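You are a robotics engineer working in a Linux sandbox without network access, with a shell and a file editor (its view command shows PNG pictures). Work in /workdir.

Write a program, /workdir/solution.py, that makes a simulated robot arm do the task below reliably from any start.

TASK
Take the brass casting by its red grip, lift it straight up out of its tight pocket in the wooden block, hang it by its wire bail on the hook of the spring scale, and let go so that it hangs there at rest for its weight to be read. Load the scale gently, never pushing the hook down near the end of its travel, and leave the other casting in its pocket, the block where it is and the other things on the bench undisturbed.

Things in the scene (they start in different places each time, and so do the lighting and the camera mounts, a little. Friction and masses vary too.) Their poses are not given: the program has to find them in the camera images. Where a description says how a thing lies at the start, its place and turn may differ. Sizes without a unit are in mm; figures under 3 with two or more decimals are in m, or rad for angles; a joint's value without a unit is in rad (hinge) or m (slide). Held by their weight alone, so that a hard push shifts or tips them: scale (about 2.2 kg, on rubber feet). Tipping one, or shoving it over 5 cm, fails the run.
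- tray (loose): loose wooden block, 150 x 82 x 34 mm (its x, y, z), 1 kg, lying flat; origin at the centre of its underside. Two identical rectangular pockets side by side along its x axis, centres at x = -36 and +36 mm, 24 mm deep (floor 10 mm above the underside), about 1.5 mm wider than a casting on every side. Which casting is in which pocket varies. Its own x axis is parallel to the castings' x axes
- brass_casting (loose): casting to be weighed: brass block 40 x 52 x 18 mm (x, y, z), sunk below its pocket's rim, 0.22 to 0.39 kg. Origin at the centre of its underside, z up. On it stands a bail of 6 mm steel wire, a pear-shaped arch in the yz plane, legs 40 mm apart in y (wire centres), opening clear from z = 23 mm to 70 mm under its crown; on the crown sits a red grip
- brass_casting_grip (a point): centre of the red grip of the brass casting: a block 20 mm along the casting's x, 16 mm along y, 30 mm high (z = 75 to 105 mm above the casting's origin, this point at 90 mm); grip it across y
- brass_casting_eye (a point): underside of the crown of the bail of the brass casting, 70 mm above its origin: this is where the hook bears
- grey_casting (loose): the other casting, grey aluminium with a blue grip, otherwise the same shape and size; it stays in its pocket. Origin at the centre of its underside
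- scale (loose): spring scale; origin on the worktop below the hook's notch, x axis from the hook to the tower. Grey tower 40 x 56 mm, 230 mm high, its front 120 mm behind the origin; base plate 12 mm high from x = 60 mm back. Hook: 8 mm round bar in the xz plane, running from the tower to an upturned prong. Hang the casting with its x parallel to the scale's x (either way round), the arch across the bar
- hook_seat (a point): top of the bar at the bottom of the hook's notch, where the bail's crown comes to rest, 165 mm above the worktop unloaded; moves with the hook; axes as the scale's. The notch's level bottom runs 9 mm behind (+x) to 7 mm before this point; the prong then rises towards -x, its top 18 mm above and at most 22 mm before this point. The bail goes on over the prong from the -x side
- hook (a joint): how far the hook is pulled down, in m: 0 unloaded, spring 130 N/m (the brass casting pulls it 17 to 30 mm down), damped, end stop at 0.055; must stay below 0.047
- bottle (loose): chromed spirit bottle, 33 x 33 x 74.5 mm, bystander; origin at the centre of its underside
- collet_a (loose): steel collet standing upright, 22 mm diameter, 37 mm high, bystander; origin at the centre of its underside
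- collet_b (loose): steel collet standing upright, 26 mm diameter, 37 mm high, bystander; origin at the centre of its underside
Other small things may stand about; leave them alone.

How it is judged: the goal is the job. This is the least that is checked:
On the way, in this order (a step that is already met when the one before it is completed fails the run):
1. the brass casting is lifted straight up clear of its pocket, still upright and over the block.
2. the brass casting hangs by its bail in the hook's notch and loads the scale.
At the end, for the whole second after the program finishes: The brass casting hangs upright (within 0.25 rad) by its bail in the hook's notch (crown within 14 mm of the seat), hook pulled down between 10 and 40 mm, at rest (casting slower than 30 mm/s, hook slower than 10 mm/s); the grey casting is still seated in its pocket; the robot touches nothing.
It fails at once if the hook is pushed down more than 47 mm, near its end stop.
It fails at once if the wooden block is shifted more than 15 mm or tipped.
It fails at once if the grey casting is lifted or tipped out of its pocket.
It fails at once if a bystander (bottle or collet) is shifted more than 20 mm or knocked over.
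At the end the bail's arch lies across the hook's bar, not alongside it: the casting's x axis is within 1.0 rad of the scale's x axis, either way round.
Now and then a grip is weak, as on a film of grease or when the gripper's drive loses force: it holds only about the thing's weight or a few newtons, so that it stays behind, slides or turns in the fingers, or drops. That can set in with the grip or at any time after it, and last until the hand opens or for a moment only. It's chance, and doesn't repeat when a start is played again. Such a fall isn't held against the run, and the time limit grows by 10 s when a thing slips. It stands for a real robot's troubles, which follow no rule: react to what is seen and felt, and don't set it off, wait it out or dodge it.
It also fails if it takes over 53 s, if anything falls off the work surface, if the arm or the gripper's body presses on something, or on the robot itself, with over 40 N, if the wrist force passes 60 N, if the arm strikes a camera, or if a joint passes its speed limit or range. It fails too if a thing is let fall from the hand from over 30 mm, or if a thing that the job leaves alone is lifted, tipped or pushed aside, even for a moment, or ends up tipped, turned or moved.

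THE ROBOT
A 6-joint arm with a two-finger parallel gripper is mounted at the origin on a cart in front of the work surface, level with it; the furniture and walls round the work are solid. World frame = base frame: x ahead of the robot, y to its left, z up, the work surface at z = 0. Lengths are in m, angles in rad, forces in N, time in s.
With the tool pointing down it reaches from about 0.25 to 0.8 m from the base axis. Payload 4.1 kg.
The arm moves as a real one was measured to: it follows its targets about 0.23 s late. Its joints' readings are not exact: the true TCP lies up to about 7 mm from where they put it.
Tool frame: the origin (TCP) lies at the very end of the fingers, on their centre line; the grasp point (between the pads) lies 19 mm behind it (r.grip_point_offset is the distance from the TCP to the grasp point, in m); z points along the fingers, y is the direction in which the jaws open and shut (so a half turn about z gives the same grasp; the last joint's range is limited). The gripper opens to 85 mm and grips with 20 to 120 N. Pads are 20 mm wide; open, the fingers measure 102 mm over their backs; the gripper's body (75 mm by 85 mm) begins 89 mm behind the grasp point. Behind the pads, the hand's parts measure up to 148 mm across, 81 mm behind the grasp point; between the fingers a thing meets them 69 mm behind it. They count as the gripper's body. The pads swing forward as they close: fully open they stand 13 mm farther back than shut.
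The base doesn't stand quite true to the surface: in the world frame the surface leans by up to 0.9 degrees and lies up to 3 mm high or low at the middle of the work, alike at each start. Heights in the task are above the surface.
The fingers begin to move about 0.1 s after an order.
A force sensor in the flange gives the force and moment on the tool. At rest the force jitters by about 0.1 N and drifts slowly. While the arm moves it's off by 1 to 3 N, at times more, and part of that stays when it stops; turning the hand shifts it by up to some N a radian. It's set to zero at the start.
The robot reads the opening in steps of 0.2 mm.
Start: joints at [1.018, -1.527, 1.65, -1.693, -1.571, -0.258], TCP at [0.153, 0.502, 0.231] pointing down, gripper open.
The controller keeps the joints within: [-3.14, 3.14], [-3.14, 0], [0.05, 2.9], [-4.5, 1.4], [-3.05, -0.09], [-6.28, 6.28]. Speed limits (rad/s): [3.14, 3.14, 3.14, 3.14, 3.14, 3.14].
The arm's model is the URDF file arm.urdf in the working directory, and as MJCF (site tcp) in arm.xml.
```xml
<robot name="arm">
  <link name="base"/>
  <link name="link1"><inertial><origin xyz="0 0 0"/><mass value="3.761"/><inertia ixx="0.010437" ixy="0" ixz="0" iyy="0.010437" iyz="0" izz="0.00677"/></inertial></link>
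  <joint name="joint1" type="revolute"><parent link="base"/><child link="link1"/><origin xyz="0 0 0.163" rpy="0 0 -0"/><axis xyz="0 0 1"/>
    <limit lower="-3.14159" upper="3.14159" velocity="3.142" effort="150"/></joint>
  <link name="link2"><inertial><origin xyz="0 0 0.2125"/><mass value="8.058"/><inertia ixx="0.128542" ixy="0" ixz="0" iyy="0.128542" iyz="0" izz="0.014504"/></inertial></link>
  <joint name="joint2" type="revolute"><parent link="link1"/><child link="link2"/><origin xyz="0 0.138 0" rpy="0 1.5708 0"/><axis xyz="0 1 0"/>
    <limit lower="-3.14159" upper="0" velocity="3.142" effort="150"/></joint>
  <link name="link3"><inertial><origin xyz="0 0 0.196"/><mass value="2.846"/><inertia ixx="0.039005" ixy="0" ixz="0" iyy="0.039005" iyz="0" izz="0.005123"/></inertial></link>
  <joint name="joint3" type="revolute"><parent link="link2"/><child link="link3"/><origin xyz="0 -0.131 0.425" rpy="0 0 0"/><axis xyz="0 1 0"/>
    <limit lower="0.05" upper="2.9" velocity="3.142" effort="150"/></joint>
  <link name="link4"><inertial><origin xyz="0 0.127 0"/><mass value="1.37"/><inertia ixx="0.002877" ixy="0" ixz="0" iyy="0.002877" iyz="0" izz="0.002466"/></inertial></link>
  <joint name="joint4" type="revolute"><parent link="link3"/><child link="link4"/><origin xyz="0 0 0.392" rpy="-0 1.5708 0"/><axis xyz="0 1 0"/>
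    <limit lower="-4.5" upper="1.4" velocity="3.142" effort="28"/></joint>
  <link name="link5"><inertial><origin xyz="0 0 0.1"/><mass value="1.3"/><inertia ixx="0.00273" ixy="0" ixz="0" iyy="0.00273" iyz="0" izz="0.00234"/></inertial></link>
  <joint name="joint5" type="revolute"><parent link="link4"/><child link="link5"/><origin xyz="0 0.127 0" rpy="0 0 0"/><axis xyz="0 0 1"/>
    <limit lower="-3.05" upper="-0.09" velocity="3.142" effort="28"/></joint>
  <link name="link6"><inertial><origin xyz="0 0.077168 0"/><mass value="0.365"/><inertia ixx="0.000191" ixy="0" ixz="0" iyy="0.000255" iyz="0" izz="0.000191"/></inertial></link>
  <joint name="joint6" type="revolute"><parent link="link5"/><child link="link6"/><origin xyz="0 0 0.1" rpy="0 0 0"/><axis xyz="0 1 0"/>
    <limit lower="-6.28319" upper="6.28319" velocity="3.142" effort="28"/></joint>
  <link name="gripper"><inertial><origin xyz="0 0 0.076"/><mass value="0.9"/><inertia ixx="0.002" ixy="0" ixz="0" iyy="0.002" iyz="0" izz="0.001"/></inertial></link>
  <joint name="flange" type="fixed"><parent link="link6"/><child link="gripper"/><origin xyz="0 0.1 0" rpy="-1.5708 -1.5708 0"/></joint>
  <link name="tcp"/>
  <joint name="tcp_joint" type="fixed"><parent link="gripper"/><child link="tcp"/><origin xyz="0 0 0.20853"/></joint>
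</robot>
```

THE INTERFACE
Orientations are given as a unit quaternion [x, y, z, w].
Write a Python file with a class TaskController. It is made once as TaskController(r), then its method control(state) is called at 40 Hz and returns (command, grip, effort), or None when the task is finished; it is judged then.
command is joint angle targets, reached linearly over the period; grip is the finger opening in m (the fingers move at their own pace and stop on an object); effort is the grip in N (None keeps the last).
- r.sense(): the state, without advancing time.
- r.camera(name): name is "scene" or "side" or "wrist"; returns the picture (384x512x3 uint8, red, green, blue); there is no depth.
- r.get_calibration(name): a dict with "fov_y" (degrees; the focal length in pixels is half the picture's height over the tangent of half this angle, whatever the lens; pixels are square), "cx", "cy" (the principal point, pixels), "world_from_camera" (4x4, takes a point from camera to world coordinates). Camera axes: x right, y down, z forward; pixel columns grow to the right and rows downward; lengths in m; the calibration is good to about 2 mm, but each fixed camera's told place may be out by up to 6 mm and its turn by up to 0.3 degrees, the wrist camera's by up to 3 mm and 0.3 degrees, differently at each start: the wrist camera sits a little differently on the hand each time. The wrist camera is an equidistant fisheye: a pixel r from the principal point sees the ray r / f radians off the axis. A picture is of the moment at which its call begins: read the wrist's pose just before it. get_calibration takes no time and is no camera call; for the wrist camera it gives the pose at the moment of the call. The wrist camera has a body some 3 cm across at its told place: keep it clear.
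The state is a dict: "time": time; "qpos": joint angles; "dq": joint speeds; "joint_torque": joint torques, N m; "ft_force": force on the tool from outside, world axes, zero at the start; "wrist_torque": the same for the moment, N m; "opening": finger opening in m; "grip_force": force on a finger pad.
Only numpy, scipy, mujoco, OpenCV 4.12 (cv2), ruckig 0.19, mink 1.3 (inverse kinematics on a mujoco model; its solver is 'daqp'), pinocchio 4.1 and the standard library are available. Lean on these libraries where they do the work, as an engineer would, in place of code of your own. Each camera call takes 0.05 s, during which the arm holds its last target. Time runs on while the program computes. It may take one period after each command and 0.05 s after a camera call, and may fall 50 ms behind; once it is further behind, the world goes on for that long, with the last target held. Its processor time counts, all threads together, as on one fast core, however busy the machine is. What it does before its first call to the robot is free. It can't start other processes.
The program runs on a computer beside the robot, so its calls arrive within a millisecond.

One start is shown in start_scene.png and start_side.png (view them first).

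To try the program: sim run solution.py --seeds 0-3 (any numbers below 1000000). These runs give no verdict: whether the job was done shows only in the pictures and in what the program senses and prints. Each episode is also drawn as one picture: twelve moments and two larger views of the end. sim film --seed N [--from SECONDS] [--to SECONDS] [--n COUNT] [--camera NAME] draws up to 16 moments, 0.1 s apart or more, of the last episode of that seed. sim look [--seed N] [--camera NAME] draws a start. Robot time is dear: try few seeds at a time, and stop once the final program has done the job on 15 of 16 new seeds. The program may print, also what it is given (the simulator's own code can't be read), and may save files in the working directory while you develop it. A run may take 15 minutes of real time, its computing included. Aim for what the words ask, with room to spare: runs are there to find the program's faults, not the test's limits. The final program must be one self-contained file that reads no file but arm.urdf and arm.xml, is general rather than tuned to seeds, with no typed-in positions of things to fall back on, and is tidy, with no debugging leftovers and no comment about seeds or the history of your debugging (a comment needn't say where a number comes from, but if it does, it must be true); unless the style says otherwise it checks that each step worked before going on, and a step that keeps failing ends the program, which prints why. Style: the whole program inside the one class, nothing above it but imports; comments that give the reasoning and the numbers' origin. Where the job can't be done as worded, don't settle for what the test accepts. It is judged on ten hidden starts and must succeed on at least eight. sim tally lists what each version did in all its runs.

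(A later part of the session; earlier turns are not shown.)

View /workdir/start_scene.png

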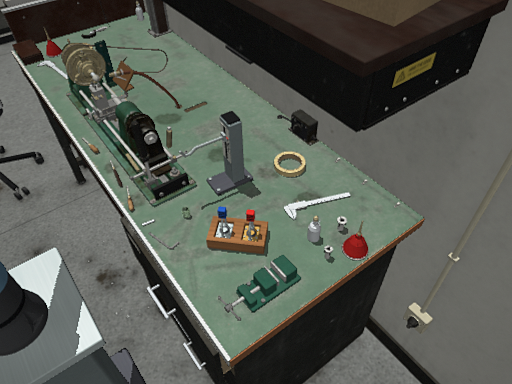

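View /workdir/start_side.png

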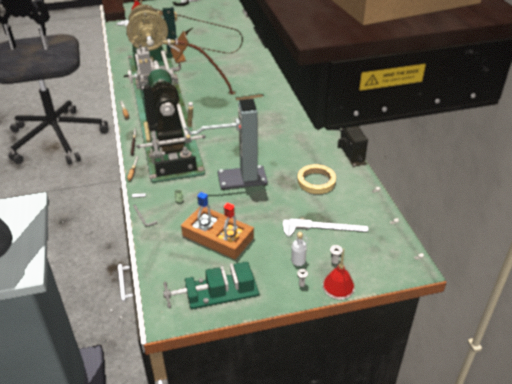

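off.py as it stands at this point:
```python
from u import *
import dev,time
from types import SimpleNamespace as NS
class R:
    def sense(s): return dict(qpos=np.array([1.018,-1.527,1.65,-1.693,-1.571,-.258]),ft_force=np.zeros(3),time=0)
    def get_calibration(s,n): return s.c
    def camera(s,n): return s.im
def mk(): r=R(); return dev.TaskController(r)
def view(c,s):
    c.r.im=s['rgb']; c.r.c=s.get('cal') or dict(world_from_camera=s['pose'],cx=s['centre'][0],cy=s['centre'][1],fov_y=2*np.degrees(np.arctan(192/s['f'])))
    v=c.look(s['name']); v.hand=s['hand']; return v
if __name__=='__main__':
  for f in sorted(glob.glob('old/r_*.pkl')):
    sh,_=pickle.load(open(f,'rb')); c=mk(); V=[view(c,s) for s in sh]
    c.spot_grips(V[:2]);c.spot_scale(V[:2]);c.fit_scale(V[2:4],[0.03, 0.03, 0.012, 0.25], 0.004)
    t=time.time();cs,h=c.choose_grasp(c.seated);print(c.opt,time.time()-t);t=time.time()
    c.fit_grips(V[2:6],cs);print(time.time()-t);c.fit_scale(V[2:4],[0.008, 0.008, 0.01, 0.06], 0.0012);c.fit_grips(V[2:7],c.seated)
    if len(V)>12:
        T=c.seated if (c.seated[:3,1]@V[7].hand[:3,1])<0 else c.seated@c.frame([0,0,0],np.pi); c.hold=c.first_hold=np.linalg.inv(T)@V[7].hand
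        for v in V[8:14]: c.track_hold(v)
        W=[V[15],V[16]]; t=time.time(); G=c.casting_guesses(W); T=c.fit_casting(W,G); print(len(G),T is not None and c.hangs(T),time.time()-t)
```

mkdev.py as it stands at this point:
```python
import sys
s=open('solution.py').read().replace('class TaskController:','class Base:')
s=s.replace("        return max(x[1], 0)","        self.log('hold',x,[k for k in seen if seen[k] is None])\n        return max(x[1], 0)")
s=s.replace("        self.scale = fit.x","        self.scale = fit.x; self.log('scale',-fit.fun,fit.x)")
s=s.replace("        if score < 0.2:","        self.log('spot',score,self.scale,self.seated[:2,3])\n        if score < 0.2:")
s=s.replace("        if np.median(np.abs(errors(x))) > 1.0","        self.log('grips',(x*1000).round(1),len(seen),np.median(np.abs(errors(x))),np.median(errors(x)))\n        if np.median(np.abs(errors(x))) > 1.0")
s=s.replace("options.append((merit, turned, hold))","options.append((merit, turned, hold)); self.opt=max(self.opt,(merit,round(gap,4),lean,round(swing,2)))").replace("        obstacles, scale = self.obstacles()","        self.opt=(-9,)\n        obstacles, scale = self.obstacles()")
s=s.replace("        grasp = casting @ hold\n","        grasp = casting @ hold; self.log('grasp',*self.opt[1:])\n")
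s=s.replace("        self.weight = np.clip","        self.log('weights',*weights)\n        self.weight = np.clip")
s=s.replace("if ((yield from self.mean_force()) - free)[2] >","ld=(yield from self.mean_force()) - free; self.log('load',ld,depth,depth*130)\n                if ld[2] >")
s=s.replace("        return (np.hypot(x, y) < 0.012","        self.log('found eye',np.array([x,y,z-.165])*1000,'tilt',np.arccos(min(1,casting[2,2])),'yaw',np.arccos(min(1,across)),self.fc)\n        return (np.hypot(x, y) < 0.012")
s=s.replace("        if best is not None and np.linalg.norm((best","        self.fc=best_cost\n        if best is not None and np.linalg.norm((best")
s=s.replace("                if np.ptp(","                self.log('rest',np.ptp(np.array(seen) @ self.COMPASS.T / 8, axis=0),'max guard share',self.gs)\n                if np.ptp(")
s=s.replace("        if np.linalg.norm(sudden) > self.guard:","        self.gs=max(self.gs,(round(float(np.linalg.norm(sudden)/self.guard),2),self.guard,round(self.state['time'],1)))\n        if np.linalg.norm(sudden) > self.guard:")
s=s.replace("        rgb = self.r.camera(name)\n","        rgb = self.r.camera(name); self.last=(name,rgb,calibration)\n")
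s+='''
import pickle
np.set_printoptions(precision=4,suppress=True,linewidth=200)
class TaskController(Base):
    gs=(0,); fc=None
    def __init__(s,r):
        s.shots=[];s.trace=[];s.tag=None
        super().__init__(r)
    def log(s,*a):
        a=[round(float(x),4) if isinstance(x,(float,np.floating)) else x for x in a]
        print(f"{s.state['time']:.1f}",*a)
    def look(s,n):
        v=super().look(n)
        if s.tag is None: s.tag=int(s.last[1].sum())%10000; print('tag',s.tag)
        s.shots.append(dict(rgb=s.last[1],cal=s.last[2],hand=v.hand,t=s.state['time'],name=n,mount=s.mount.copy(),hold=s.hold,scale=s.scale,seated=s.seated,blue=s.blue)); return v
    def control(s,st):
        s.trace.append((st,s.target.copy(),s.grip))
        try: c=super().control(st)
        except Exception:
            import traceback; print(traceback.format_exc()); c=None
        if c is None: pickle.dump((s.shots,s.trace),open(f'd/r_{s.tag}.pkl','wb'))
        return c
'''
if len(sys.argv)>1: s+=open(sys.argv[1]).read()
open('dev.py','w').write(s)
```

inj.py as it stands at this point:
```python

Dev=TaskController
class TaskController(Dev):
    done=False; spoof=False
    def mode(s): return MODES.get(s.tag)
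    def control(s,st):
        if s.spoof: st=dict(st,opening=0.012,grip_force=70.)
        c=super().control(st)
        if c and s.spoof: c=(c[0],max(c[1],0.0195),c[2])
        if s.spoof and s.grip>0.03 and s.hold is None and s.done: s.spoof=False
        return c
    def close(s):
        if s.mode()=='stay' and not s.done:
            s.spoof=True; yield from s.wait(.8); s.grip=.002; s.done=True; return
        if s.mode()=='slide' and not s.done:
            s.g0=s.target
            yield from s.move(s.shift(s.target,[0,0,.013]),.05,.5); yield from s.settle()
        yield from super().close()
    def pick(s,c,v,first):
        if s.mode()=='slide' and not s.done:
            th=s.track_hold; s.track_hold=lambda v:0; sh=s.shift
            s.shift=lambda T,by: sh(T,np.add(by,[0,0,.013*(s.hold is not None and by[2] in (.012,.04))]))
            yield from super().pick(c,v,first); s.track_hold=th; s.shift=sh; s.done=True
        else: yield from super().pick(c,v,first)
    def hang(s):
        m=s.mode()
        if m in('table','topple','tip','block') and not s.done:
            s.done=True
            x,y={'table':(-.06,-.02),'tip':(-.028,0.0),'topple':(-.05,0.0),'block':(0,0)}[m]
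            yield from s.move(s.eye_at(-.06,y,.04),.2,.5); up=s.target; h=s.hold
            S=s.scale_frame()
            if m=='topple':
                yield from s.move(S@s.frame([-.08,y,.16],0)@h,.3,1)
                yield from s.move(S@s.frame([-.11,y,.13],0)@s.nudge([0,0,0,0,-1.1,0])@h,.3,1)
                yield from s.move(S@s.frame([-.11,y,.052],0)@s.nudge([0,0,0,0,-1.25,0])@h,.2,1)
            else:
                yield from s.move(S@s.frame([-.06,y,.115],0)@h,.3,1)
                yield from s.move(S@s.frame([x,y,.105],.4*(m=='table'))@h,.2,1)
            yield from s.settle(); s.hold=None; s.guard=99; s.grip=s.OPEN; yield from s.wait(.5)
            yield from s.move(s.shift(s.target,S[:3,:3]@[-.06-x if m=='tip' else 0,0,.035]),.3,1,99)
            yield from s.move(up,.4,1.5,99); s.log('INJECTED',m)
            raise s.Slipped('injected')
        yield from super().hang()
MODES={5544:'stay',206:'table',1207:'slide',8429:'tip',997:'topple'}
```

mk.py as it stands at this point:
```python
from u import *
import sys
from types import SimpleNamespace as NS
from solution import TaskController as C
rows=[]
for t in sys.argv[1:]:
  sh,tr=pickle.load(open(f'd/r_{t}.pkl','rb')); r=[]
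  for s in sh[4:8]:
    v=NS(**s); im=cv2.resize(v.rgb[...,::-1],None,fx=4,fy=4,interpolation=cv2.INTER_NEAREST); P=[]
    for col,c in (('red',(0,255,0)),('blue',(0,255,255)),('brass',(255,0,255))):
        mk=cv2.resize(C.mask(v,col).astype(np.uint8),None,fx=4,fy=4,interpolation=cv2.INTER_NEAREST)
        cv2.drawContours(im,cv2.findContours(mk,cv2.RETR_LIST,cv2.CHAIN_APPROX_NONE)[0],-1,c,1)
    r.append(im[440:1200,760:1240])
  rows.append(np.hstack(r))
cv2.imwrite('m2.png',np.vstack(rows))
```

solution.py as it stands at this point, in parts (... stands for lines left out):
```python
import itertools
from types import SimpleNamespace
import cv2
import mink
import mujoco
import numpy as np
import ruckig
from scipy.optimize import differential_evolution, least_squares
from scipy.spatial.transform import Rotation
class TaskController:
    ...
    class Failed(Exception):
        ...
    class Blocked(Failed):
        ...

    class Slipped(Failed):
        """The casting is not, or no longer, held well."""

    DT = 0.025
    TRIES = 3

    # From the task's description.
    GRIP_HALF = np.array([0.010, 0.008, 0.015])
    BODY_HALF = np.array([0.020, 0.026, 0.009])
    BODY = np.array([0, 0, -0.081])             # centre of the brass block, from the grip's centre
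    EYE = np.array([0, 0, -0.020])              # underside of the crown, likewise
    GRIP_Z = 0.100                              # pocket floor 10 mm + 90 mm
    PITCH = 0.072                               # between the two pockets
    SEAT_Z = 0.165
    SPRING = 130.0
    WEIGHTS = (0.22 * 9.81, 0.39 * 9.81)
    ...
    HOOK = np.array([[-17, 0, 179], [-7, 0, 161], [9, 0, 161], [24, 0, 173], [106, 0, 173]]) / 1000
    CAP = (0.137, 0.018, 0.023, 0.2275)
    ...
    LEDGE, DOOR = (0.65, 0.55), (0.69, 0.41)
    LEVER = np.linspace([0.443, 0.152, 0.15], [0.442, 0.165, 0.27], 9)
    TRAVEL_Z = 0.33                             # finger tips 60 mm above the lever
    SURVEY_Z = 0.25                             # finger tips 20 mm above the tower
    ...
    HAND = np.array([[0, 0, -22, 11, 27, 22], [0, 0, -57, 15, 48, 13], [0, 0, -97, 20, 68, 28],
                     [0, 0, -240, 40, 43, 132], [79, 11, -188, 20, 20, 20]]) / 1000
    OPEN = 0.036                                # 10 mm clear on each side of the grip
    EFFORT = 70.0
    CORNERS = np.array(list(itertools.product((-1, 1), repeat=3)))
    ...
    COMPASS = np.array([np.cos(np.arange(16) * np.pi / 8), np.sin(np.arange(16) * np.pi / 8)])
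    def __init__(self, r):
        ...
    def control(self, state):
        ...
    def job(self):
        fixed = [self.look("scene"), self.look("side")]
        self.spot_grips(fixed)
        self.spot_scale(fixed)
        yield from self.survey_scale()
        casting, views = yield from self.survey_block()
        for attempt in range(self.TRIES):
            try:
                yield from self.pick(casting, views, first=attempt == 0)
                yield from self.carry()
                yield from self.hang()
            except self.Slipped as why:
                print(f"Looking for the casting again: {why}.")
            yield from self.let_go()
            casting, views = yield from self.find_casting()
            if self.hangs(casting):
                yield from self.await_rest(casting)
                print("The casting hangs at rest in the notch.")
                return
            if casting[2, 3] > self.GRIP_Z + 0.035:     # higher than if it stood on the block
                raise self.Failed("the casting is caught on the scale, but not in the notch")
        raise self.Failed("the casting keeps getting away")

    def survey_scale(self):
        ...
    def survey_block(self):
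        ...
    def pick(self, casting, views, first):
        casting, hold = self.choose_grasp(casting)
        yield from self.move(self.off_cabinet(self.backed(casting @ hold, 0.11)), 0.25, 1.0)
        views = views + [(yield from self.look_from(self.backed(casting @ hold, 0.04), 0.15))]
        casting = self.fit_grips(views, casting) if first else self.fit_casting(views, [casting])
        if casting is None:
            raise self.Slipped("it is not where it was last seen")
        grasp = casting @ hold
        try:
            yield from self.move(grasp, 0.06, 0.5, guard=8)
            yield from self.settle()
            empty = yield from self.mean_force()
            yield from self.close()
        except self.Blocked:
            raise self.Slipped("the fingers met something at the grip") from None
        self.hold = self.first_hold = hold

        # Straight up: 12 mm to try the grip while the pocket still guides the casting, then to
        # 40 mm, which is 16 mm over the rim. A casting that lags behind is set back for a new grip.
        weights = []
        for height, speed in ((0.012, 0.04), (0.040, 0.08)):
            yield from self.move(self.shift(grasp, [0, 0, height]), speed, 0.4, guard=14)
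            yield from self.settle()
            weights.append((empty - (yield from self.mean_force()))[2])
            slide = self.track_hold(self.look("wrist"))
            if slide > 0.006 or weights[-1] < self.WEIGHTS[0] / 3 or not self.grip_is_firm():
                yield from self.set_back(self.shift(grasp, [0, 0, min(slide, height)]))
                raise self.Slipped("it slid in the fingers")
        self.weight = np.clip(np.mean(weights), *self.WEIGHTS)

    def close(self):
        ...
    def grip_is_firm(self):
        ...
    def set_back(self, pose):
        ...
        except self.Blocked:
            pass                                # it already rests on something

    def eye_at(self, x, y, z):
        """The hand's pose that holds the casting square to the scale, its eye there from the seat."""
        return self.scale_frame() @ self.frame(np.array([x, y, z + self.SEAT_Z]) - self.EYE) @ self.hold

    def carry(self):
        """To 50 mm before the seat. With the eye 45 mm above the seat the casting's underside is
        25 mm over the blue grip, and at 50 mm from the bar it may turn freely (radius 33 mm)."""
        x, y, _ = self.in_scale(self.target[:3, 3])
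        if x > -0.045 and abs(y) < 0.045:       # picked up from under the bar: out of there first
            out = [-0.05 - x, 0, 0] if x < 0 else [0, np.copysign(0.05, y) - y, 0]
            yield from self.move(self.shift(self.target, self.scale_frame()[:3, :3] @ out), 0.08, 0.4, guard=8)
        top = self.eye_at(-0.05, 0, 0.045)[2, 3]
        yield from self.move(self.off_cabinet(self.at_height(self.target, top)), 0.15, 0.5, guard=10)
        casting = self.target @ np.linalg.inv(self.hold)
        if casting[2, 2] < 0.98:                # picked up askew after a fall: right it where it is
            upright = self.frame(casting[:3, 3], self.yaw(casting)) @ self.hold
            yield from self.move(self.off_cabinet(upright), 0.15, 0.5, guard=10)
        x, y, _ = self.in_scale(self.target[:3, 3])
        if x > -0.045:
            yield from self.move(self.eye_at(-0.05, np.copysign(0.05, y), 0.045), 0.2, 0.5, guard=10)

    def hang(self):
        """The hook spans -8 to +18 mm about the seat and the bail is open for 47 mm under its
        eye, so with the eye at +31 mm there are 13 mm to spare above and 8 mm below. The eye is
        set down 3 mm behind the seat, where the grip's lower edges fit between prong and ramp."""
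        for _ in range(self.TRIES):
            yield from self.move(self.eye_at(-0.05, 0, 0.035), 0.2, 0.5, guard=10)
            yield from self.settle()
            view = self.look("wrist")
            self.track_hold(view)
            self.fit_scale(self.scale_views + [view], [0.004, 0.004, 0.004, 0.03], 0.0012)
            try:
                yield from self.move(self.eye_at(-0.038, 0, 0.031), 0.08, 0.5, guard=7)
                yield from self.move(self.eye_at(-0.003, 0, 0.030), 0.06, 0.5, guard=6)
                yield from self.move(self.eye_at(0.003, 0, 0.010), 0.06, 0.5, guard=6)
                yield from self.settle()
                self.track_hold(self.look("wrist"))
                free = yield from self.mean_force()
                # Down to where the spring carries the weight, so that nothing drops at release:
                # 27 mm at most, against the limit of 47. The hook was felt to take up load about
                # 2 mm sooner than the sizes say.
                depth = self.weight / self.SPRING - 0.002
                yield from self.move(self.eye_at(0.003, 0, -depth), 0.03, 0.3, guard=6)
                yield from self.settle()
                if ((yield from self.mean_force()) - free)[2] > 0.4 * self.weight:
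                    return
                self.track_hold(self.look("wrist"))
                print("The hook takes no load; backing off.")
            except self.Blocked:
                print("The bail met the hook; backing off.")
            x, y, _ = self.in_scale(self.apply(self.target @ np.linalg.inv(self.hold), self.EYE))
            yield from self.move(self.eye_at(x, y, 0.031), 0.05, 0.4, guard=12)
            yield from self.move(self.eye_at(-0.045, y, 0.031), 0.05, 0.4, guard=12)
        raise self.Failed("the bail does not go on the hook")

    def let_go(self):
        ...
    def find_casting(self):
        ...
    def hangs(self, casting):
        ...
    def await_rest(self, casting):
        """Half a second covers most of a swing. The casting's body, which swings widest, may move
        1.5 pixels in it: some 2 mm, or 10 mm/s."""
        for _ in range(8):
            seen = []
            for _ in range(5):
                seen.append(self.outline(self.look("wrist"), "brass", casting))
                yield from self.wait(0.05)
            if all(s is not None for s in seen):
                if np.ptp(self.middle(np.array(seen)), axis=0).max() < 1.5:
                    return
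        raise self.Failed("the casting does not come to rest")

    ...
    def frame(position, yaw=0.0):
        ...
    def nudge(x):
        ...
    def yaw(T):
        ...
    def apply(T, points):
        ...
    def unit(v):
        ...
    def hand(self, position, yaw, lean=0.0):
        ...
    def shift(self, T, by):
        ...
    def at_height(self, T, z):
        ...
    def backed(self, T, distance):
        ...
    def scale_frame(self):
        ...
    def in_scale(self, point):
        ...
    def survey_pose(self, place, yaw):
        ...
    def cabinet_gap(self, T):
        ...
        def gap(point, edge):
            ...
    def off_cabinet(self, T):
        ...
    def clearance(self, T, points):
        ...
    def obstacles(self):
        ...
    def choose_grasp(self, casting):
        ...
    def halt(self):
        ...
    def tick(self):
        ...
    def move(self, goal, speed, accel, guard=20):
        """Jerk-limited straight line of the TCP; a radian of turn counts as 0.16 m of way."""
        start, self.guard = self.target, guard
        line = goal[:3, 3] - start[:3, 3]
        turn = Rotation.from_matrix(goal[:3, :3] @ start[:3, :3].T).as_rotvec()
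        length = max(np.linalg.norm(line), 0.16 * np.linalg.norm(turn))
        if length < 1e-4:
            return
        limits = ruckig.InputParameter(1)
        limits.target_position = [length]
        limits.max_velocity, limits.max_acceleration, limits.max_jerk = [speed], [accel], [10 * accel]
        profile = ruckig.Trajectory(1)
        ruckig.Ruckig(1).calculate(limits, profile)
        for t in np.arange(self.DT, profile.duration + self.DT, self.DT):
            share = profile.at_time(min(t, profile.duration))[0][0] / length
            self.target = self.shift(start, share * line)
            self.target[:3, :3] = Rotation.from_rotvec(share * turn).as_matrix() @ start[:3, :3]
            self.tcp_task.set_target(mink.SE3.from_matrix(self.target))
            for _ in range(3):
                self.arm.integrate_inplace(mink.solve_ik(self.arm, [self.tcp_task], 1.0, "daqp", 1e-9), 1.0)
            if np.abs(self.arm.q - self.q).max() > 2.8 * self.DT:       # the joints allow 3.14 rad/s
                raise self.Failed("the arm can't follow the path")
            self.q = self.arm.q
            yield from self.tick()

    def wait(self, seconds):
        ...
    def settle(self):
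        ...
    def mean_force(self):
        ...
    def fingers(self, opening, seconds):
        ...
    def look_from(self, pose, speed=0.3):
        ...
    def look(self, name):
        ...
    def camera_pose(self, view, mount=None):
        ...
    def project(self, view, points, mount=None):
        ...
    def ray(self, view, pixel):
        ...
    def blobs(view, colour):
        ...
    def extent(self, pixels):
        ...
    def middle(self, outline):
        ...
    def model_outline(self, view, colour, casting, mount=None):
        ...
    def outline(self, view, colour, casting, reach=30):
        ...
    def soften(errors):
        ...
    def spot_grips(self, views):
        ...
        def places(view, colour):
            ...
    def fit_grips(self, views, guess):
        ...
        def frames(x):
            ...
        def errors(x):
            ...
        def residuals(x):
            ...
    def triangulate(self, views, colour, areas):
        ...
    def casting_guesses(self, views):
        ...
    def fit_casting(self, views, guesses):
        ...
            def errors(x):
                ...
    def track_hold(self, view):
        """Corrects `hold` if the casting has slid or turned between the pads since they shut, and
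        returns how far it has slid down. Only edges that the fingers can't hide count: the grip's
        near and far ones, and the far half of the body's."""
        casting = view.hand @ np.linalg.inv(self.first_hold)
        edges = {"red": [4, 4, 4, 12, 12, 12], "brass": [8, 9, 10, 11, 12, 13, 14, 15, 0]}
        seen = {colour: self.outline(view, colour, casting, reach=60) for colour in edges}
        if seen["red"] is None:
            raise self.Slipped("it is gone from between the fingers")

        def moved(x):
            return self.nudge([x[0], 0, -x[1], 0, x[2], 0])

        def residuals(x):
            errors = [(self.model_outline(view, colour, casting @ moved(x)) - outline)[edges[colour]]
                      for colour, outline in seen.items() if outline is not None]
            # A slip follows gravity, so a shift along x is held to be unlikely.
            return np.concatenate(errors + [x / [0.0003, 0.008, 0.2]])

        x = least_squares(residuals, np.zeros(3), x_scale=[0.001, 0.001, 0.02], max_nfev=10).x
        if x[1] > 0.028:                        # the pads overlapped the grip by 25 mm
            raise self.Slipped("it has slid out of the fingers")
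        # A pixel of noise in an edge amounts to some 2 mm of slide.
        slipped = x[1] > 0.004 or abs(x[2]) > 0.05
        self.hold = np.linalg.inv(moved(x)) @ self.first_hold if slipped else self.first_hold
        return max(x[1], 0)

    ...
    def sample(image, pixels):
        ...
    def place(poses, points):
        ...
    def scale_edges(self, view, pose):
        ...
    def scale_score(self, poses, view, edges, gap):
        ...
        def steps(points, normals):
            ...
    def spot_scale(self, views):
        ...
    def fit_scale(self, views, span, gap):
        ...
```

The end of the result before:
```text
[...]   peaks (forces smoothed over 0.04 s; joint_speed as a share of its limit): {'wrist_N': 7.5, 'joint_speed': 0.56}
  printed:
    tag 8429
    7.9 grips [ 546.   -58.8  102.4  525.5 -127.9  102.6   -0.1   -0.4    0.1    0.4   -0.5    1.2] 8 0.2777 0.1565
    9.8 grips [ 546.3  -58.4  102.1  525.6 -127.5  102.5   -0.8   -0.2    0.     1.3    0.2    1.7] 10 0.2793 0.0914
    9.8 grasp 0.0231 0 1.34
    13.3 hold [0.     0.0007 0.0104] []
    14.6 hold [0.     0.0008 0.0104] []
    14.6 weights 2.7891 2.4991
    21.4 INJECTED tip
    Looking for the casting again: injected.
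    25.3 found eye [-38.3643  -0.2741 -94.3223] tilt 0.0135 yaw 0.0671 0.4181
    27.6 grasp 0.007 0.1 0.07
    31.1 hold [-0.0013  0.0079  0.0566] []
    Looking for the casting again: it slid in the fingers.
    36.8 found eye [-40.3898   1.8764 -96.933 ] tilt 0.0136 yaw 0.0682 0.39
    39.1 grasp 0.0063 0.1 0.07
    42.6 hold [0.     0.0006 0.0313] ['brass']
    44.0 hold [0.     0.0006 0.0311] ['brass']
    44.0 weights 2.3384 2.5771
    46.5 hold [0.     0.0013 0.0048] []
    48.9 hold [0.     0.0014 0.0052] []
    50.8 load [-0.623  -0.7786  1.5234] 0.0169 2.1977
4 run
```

```bash
cd /workdir; python - <<'E'
from off import *
sh,tr=pickle.load(open('d/r_206.pkl','rb'))
for a,b in ((11.6,14.4),(40,43.7)):
  for st,T,g in tr[::4]:
    if a<st['time']<b: print(round(st['time'],2),(fk(st['qpos'])[2,3]*1000).round(1),st['ft_force'].round(1),round(g,4),round(st['opening'],4),round(st['grip_force'],1))
E
sim film --seed 12 --from 26 --to 33 --n 8 --camera wrist; sim film --seed 12 --from 26 --to 33 --n 8 --camera side
```

```text
11.64 90.4 [ 1.5  1.9 -0. ] 0.036 0.036 0.0
11.74 90.5 [ 1.7  2.1 -0.2] 0.0316 0.036 0.0
11.84 90.4 [ 1.5  2.  -0.1] 0.0257 0.0319 0.0
11.94 90.4 [ 1.8  1.9 -0.2] 0.0198 0.026 0.0
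12.04 90.4 [ 1.5  1.9 -0.1] 0.0138 0.0201 0.0
12.14 90.6 [0.6 1.2 2.2] 0.0079 0.0146 25.0
12.24 90.8 [0.1 2.3 5.4] 0.002 0.0121 70.2
12.34 90.8 [-0.   2.1  5.3] 0.002 0.0121 70.2
12.44 90.8 [-0.   2.3  5.3] 0.002 0.0121 70.2
12.54 90.8 [0.1 2.1 5.5] 0.002 0.0121 70.2
12.64 90.9 [0.8 1.9 3.8] 0.002 0.0121 70.2
12.74 91.2 [ 1.6  1.8 -2.3] 0.002 0.0119 69.5
12.84 93.0 [ 1.8  1.2 -2.5] 0.002 0.0119 66.4
12.94 96.0 [ 2.   1.8 -2.6] 0.002 0.0119 61.8
13.04 98.9 [ 1.2  1.8 -2.7] 0.002 0.0119 57.8
13.14 100.7 [ 1.6  2.5 -2.2] 0.002 0.0119 55.5
13.24 101.6 [ 1.6  2.  -1.6] 0.002 0.0119 54.4
13.34 102.0 [ 1.5  1.9 -2.2] 0.002 0.0119 54.0
13.44 102.1 [ 1.7  2.1 -2.2] 0.002 0.0119 53.8
13.54 102.2 [ 1.8  1.7 -2.1] 0.002 0.0119 53.7
13.69 102.3 [ 1.5  2.1 -2.2] 0.002 0.0119 53.7
13.79 102.2 [1.3 2.8 0. ] 0.002 0.0119 55.5
13.89 102.1 [1.  3.8 5.2] 0.002 0.0119 56.9
13.99 102.0 [0.7 3.5 6.1] 0.015 0.0119 57.0
14.09 101.8 [ 1.7  2.2 -0.7] 0.0192 0.0148 16.0
14.19 101.9 [1.5 1.9 0.1] 0.0234 0.0189 0.0
14.29 102.0 [ 1.4  2.  -0.2] 0.0276 0.0233 0.0
14.39 102.1 [1.7 2.2 0.1] 0.0318 0.0274 0.0
40.03 78.6 [ 1.8  1.8 -0.1] 0.036 0.036 0.0
40.13 78.5 [2.1 1.5 0.1] 0.036 0.036 0.0
40.23 78.5 [ 1.6  1.8 -0.1] 0.036 0.036 0.0
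40.33 78.4 [ 1.9  1.9 -0.2] 0.0316 0.036 0.0
40.43 78.4 [ 2.4  2.  -0. ] 0.0257 0.0319 0.0
40.53 78.4 [ 2.1  1.5 -0.3] 0.0198 0.026 0.0
40.63 78.4 [ 2.1  1.8 -0.3] 0.0138 0.0201 0.0
40.73 78.6 [0.6 2.6 4.7] 0.0079 0.0146 25.0
40.83 78.8 [0.2 2.6 7.3] 0.002 0.0119 70.1
40.93 78.8 [ 2.2  2.1 -2. ] 0.002 0.0139 40.9
41.03 78.6 [1.7 2.2 1. ] 0.002 0.0153 13.4
41.13 78.5 [1.7 1.9 1.4] 0.0172 0.0153 13.4
41.23 78.6 [ 1.6  1.  -0.6] 0.0247 0.0164 0.0
41.33 78.4 [2.  1.9 0. ] 0.0322 0.0242 0.0
41.43 78.5 [ 2.2  1.7 -0.2] 0.036 0.0317 0.0
41.53 78.4 [1.9 1.7 0.1] 0.036 0.036 0.0
41.63 78.4 [ 2.   1.8 -0.2] 0.036 0.036 0.0
41.73 78.4 [2.1 2.1 0.1] 0.0316 0.036 0.0
41.83 78.4 [ 1.9  1.6 -0.3] 0.0257 0.0319 0.0
41.93 78.4 [2.2 1.8 0.2] 0.0198 0.026 0.0
42.03 78.4 [1.8 1.9 0. ] 0.0138 0.0201 0.0
42.13 78.6 [0.3 2.4 4.9] 0.0079 0.0146 25.0
42.23 78.8 [0.5 2.3 6.6] 0.002 0.0119 70.1
42.33 78.8 [0.6 2.8 6.9] 0.002 0.0119 70.1
42.43 78.8 [0.5 2.2 6.6] 0.002 0.0119 70.1
42.53 78.8 [0.5 2.4 6.9] 0.002 0.0119 70.1
42.63 78.8 [1.5 2.  4.5] 0.002 0.0119 69.8
42.73 79.1 [ 1.5  1.  -4. ] 0.002 0.0119 69.0
42.83 81.0 [ 2.1  1.2 -4.1] 0.002 0.0119 69.0
42.93 84.0 [ 2.   1.9 -2.8] 0.002 0.0119 69.0
43.03 86.9 [ 2.1  1.6 -2.3] 0.002 0.0119 69.0
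43.13 88.7 [ 1.9  1.7 -3.2] 0.002 0.0119 69.0
43.23 89.5 [ 2.2  1.6 -3.9] 0.002 0.0119 69.0
43.33 89.9 [ 2.3  1.6 -3.6] 0.002 0.0119 69.0
43.43 90.1 [ 2.1  1.4 -3.4] 0.002 0.0119 69.0
43.53 90.2 [ 2.5  1.3 -3.6] 0.002 0.0119 69.0
43.68 90.2 [ 2.2  1.4 -3.6] 0.002 0.0119 69.0
picture: /workdir/pics/part_0_12.png
picture: /workdir/pics/part_1_12.png
```

View /workdir/pics/part_0_12.png

View /workdir/pics/part_1_12.png

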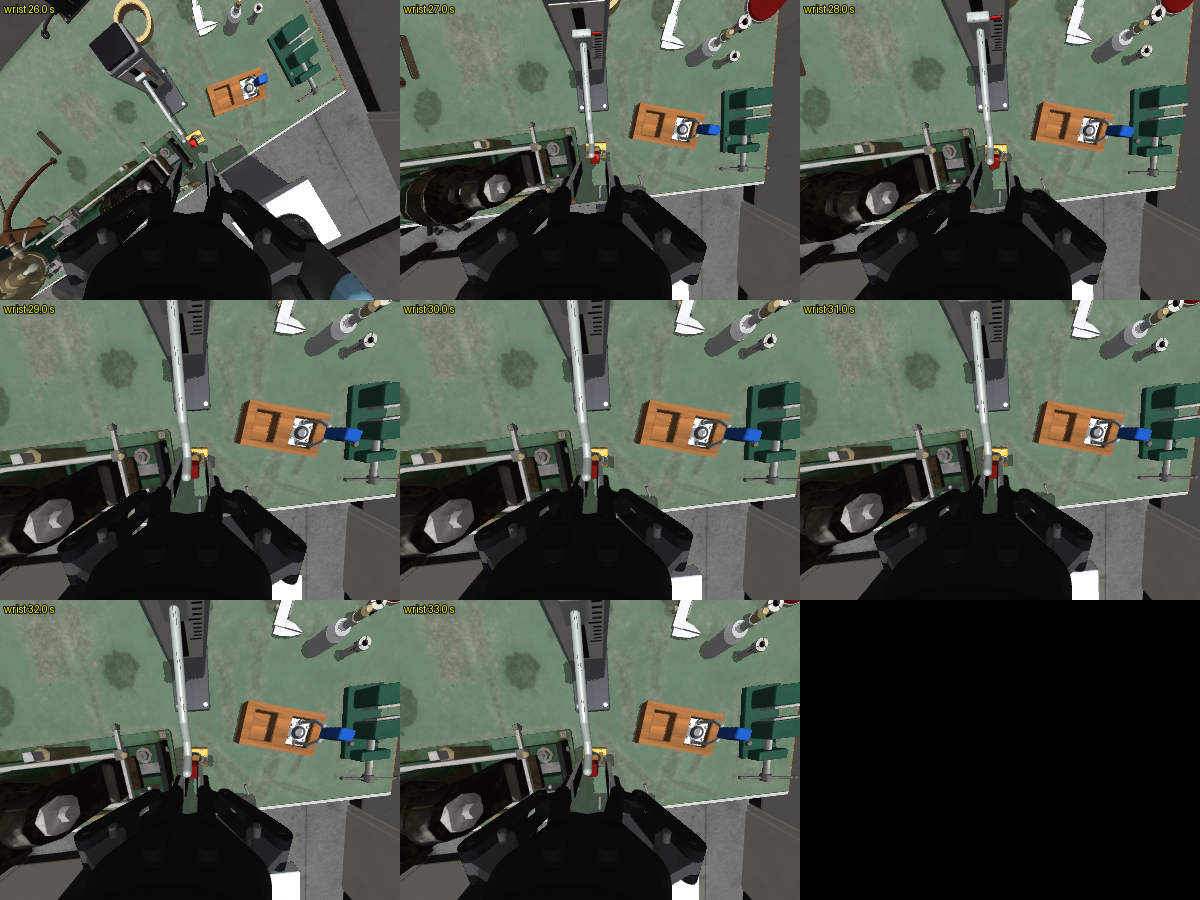

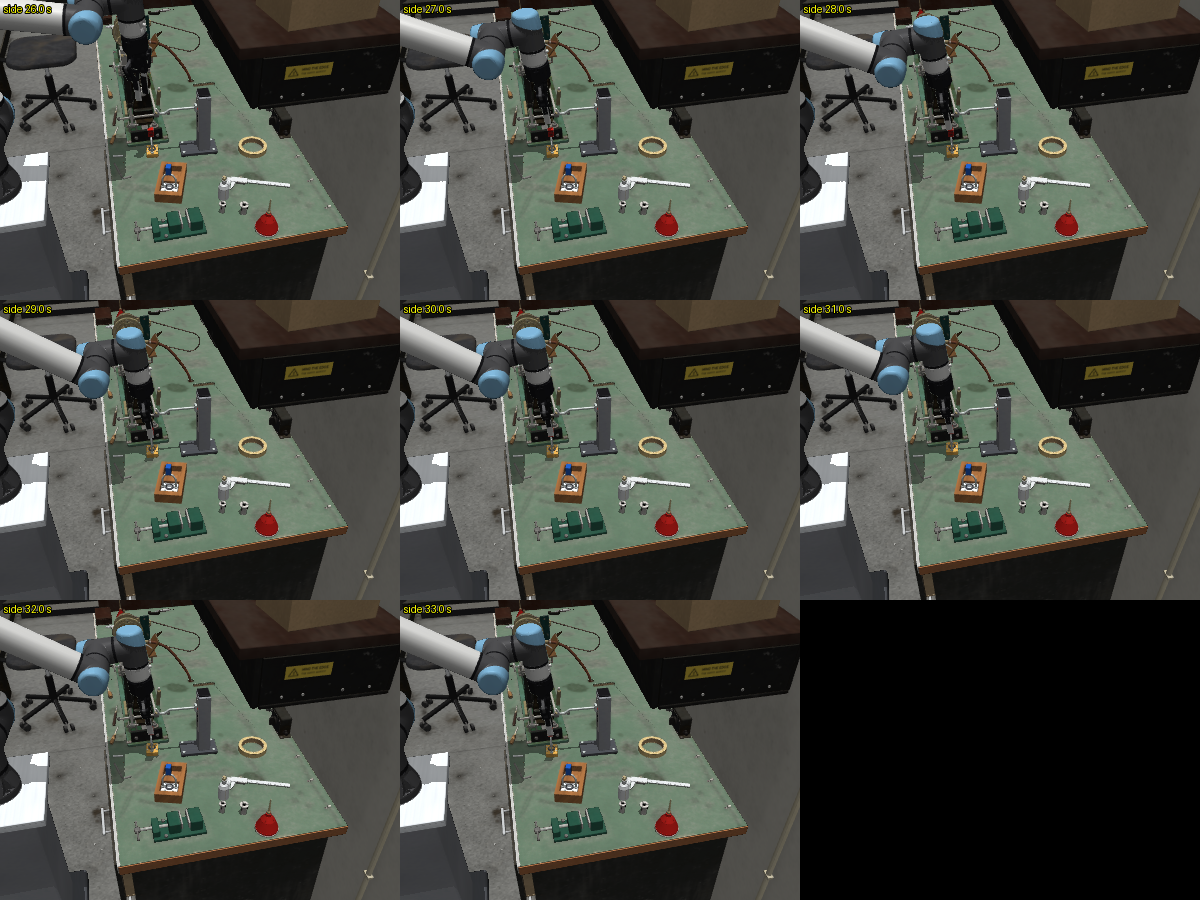

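```bash
cd /workdir; python - <<'E'
s=open('solution.py').read()
def rep(a,b,n=1):
    global s
    assert a in s,a
    s=s.replace(a,b)
a=s.index('        if seen["red"] is None:'); b=s.index("        # A pixel of noise in an edge")
s=s[:a]+'''        if seen["red"] is None:
            if self.grip_is_firm():             # something is held, so it is only hidden
                return 0.0
            raise self.Slipped("it is gone from between the fingers")

        def moved(x):
            return self.nudge([x[0], 0, -x[1], 0, x[2], 0])

        def residuals(x):
            errors = [(self.model_outline(view, colour, casting @ moved(x)) - outline)[edges[colour]]
                      for colour, outline in seen.items() if outline is not None]
            # A slip follows gravity, so a shift along x is held to be unlikely.
            return np.r_[self.soften(np.concatenate(errors)), x / [0.0005, 0.02, 0.4]]

        # The robust loss (the hook may hide a part) has local minima, hence several starts.
        fits = [least_squares(residuals, [0, slide, turn], x_scale=[0.001, 0.001, 0.02], max_nfev=10)
                for slide, turn in ((0, 0), (0.01, 0), (0.02, 0), (0.005, 0.25), (0.005, -0.25))]
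        x = min(fits, key=lambda fit: fit.cost).x
'''+s[b:]
rep('''                self.track_hold(self.look("wrist"))
                free = yield from self.mean_force()
''','''                self.track_hold(self.look("wrist"))
                x, _, z = self.held_eye()
                if abs(x - 0.003) > 0.006:      # the prong has turned it back in the fingers
                    raise self.Blocked
                free = yield from self.mean_force()
''')
rep('''                if ((yield from self.mean_force()) - free)[2] > 0.4 * self.weight:
''','''                load = ((yield from self.mean_force()) - free)[2]
                # After a slide the hook may have carried some already; the sensor is good to 0.5 N.
                if load > self.SPRING * (depth + min(z, 0)) - self.weight / 2:
''')
rep("x, y, _ = self.in_scale(self.apply(self.target @ np.linalg.inv(self.hold), self.EYE))","x, y, _ = self.held_eye()")
rep('''    def carry(self):''','''    def held_eye(self):
        """Where the held casting's eye is, from the unloaded seat."""
        return self.in_scale(self.apply(self.target @ np.linalg.inv(self.hold), self.EYE)) - [0, 0, self.SEAT_Z]

    def carry(self):''')
rep('''            try:
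                yield from self.pick(casting, views, first=attempt == 0)
                yield from self.carry()
                yield from self.hang()
            except self.Slipped as why:
                print(f"Looking for the casting again: {why}.")
            yield from self.let_go()
''','''            try:
                yield from self.pick(casting, views, first=attempt == 0)
                yield from self.carry()
                yield from self.hang()
            except self.Slipped as why:
                print(f"Looking for the casting again: {why}.")
                yield from self.let_go()
            else:
                yield from self.let_go()
                if self.state["time"] > self.TIME_LIMIT - 6:    # what the last check takes
                    print("The casting was let go on the loaded hook; no time is left to look at it.")
                    return
''')
rep("    # From the task's description.\n","    # From the task's description.\n    TIME_LIMIT = 53.0\n")
open('solution.py','w').write(s)
m=open('mkdev.py').read()
import re
m=re.sub(r's=s.replace\("if \(\(yield.*\n','s=s.replace("                # After a slide the hook","                self.log(\'load\',load,depth*130)\\\\n                # After a slide the hook")\n',m)
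m=m.replace("np.ptp(np.array(seen) @ self.COMPASS.T / 8, axis=0)","np.ptp(self.middle(np.array(seen)), axis=0)")
m=m.replace("        if c is None: pickle","        if c is None or len(s.trace)%200==0: pickle")
open('mkdev.py','w').write(m)
j=open('inj.py').read()
a=j.index("                yield from s.move(S@s.frame([-.08"); b=j.index("            else:\n                yield from s.move(S@s.frame([-.06")
j=j[:a]+'''                yield from s.move(s.frame([.44,0,.15],.8)@s.nudge([0,0,0,0,-1.2,0])@h,.4,1.5)
                yield from s.move(s.frame([.44,0,.057],.8)@s.nudge([0,0,0,0,-1.2,0])@h,.2,1)
'''+j[b:]
j=j.replace("yield from s.move(up,.4,1.5,99)","yield from s.move(s.shift(s.target,[0,0,.08*(m=='topple')]),.4,1.5,99); yield from s.move(up,.4,1.5,99)")
j=j[:j.index("MODES={")]+"MODES={8429:'tip',1207:'topple'}\n"
open('inj.py','w').write(j)
E
python mkdev.py inj.py; python - <<'E'
from off import *
for t in (5544,206,1207):
  sh,_=pickle.load(open(f'd/r_{t}.pkl','rb')); c=mk(); prev=None
  for s in sh:
    if s['hold'] is None: prev=None; continue
    if prev is None: prev=s['hold']
    c.mount=s['mount'];c.hold=c.first_hold=prev; t0=time.time(); c.track_hold(view(c,s))
print(time.time()-t0)
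E
sim run dev.py --seeds 11,12 | grep -v -e spot -e " scale "
```

```text
tag 7688
0.0 hold [0.0001 0.0126 0.029 ] []
0.0 hold [-0.0001  0.0006  0.015 ] []
0.0 hold [-0.0001  0.0006  0.0164] []
0.0 hold [-0.0001  0.0002  0.0165] []
0.0 hold [0.     0.0004 0.0196] []
tag 7746
0.0 hold [0.0001 0.0103 0.0242] []
0.0 hold [-0.0001 -0.0002  0.0025] []
0.0 hold [-0.0001 -0.0002 -0.0013] []
0.0 hold [0.0001 0.0023 0.0053] []
0.0 hold [ 0.0001  0.0022 -0.0011] []
0.0 hold [ 0.      0.0034 -0.0021] []
0.0 hold [0.0001 0.0032 0.0012] []
tag 8926
0.0 hold [ 0.      0.0144 -0.0053] []
0.0 hold [ 0.      0.0145 -0.0053] []
0.0 hold [ 0.      0.0144 -0.0077] []
0.0 hold [-0.0001  0.0154 -0.0042] []
0.04084038734436035
seed 11: ran (20.02 s, 0.23 s of it while the program computed)
  peaks (forces smoothed over 0.04 s; joint_speed as a share of its limit): {'wrist_N': 5.96, 'joint_speed': 0.56}
  printed:
    tag 1207
    8.0 grips [ 544.2  -87.4  102.1  563.3 -156.5  102.2   -1.6   -1.8   -0.4    2.4   -2.6    0.4] 8 0.3146 -0.0314
    9.9 grips [ 544.4  -87.5  102.3  563.5 -156.4  102.7   -1.3   -2.1   -0.6    2.    -3.2    0.1] 10 0.3279 -0.0901
    9.9 grasp 0.0464 0 1.56
    13.4 hold [ 0.      0.0018 -0.0045] []
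    14.8 hold [ 0.      0.0019 -0.0044] []
    14.8 weights 3.1129 2.3712
    Stopped: the arm can't follow the path.
seed 12: ran (45.99 s, 0.37 s of it while the program computed)
  peaks (forces smoothed over 0.04 s; joint_speed as a share of its limit): {'wrist_N': 7.72, 'joint_speed': 0.56}
  printed:
    tag 8429
    7.9 grips [ 546.1  -58.8  102.3  525.5 -127.8  102.5   -0.1   -0.4    0.1    0.6   -0.4    1.1] 8 0.2718 0.1032
    9.8 grips [ 546.4  -58.3  102.1  525.6 -127.4  102.4   -0.8   -0.3    0.     1.5    0.3    1.7] 10 0.2694 0.0597
    9.8 grasp 0.0233 0 1.33
    13.4 hold [0.0001 0.0007 0.0131] []
    14.7 hold [0.0001 0.0007 0.0133] []
    14.7 weights 2.7764 2.4972
    21.5 INJECTED tip
    Looking for the casting again: injected.
    25.3 found eye [-38.4606  -0.3519 -94.8566] tilt 0.015 yaw 0.0657 0.403
    27.6 grasp 0.007 0.1 0.07
    31.1 hold [-0.0001  0.0014  0.0056] []
    32.4 hold [-0.0001  0.0014  0.0054] []
    32.4 weights 3.2923 2.5834
    35.0 hold [0.0001 0.0015 0.0048] []
    37.4 hold [0.     0.0017 0.0049] []
    39.4 load 3.3801 2.6779
    44.1 found eye [  2.8229  -0.3096 -19.0064] tilt 0.0163 yaw 0.0148 0.3459
    44.7 rest [0.2058 0.4817] max guard share (0.48, 14, 30.3)
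    The casting hangs at rest in the notch.
seed 11 drawn, picture: /workdir/pics/film_31_11.png
seed 12 drawn, picture: /workdir/pics/film_31_12.png
2 run
```

```bash
cd /workdir; python - <<'E'
s=open('solution.py').read()
a=s.index("            if np.abs(self.arm.q - self.q).max() > 2.8"); b=s.index("    def wait(")
s=s[:a]+'''            if np.linalg.norm(self.tcp_task.compute_error(self.arm)) > 0.002:
                raise self.Failed("the way leads out of the arm's reach")
            # The step takes longer if a joint would pass 2.4 rad/s; the limit is 3.14.
            periods = int(np.abs(self.arm.q - self.q).max() / (2.4 * self.DT)) + 1
            for q in np.linspace(self.q, self.arm.q, periods + 1)[1:]:
                self.q = q
                yield from self.tick()

'''+s[b:]
open('solution.py','w').write(s)
E
python mkdev.py inj.py; sim run dev.py --seeds 11 | grep -v -e spot -e " scale "; cp $(ls -t pics/film_*_11.png | head -1) m2.png
```

View /workdir/m2.png

```text
seed 11: ran (49.94 s, 0.19 s of it while the program computed)
  peaks (forces smoothed over 0.04 s; joint_speed as a share of its limit): {'wrist_N': 5.98, 'joint_speed': 0.64}
  printed:
    tag 1207
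    8.0 grips [ 544.2  -87.4  102.2  563.3 -156.5  102.4   -1.6   -1.9   -0.4    2.3   -2.6    0.5] 8 0.3207 -0.0301
    9.9 grips [ 544.4  -87.5  102.4  563.5 -156.4  102.8   -1.3   -2.1   -0.6    1.9   -3.2    0.1] 10 0.3496 -0.083
    9.9 grasp 0.0464 0 1.56
    13.4 hold [ 0.      0.0018 -0.0035] []
    14.7 hold [ 0.      0.0019 -0.0044] []
    14.7 weights 2.9303 2.3276
    23.8 INJECTED topple
    Looking for the casting again: injected.
    27.6 found eye [-102.473     5.1889 -141.1233] tilt 1.5571 yaw 0.5537 0.2002
    30.5 grasp 0.0412 0.8 2.59
    34.2 hold [-0.     -0.0003  0.0472] ['brass']
    35.6 hold [-0.     -0.0004  0.047 ] ['brass']
    35.6 weights 2.675 2.9315
    42.5 hold [-0.      0.0001  0.0071] ['brass']
    45.1 hold [-0.      0.0001  0.0072] ['brass']
    47.1 load 3.9879 2.5433
    The casting was let go on the loaded hook; no time is left to look at it.
seed 11 drawn, picture: /workdir/pics/film_32_11.png
1 run
```

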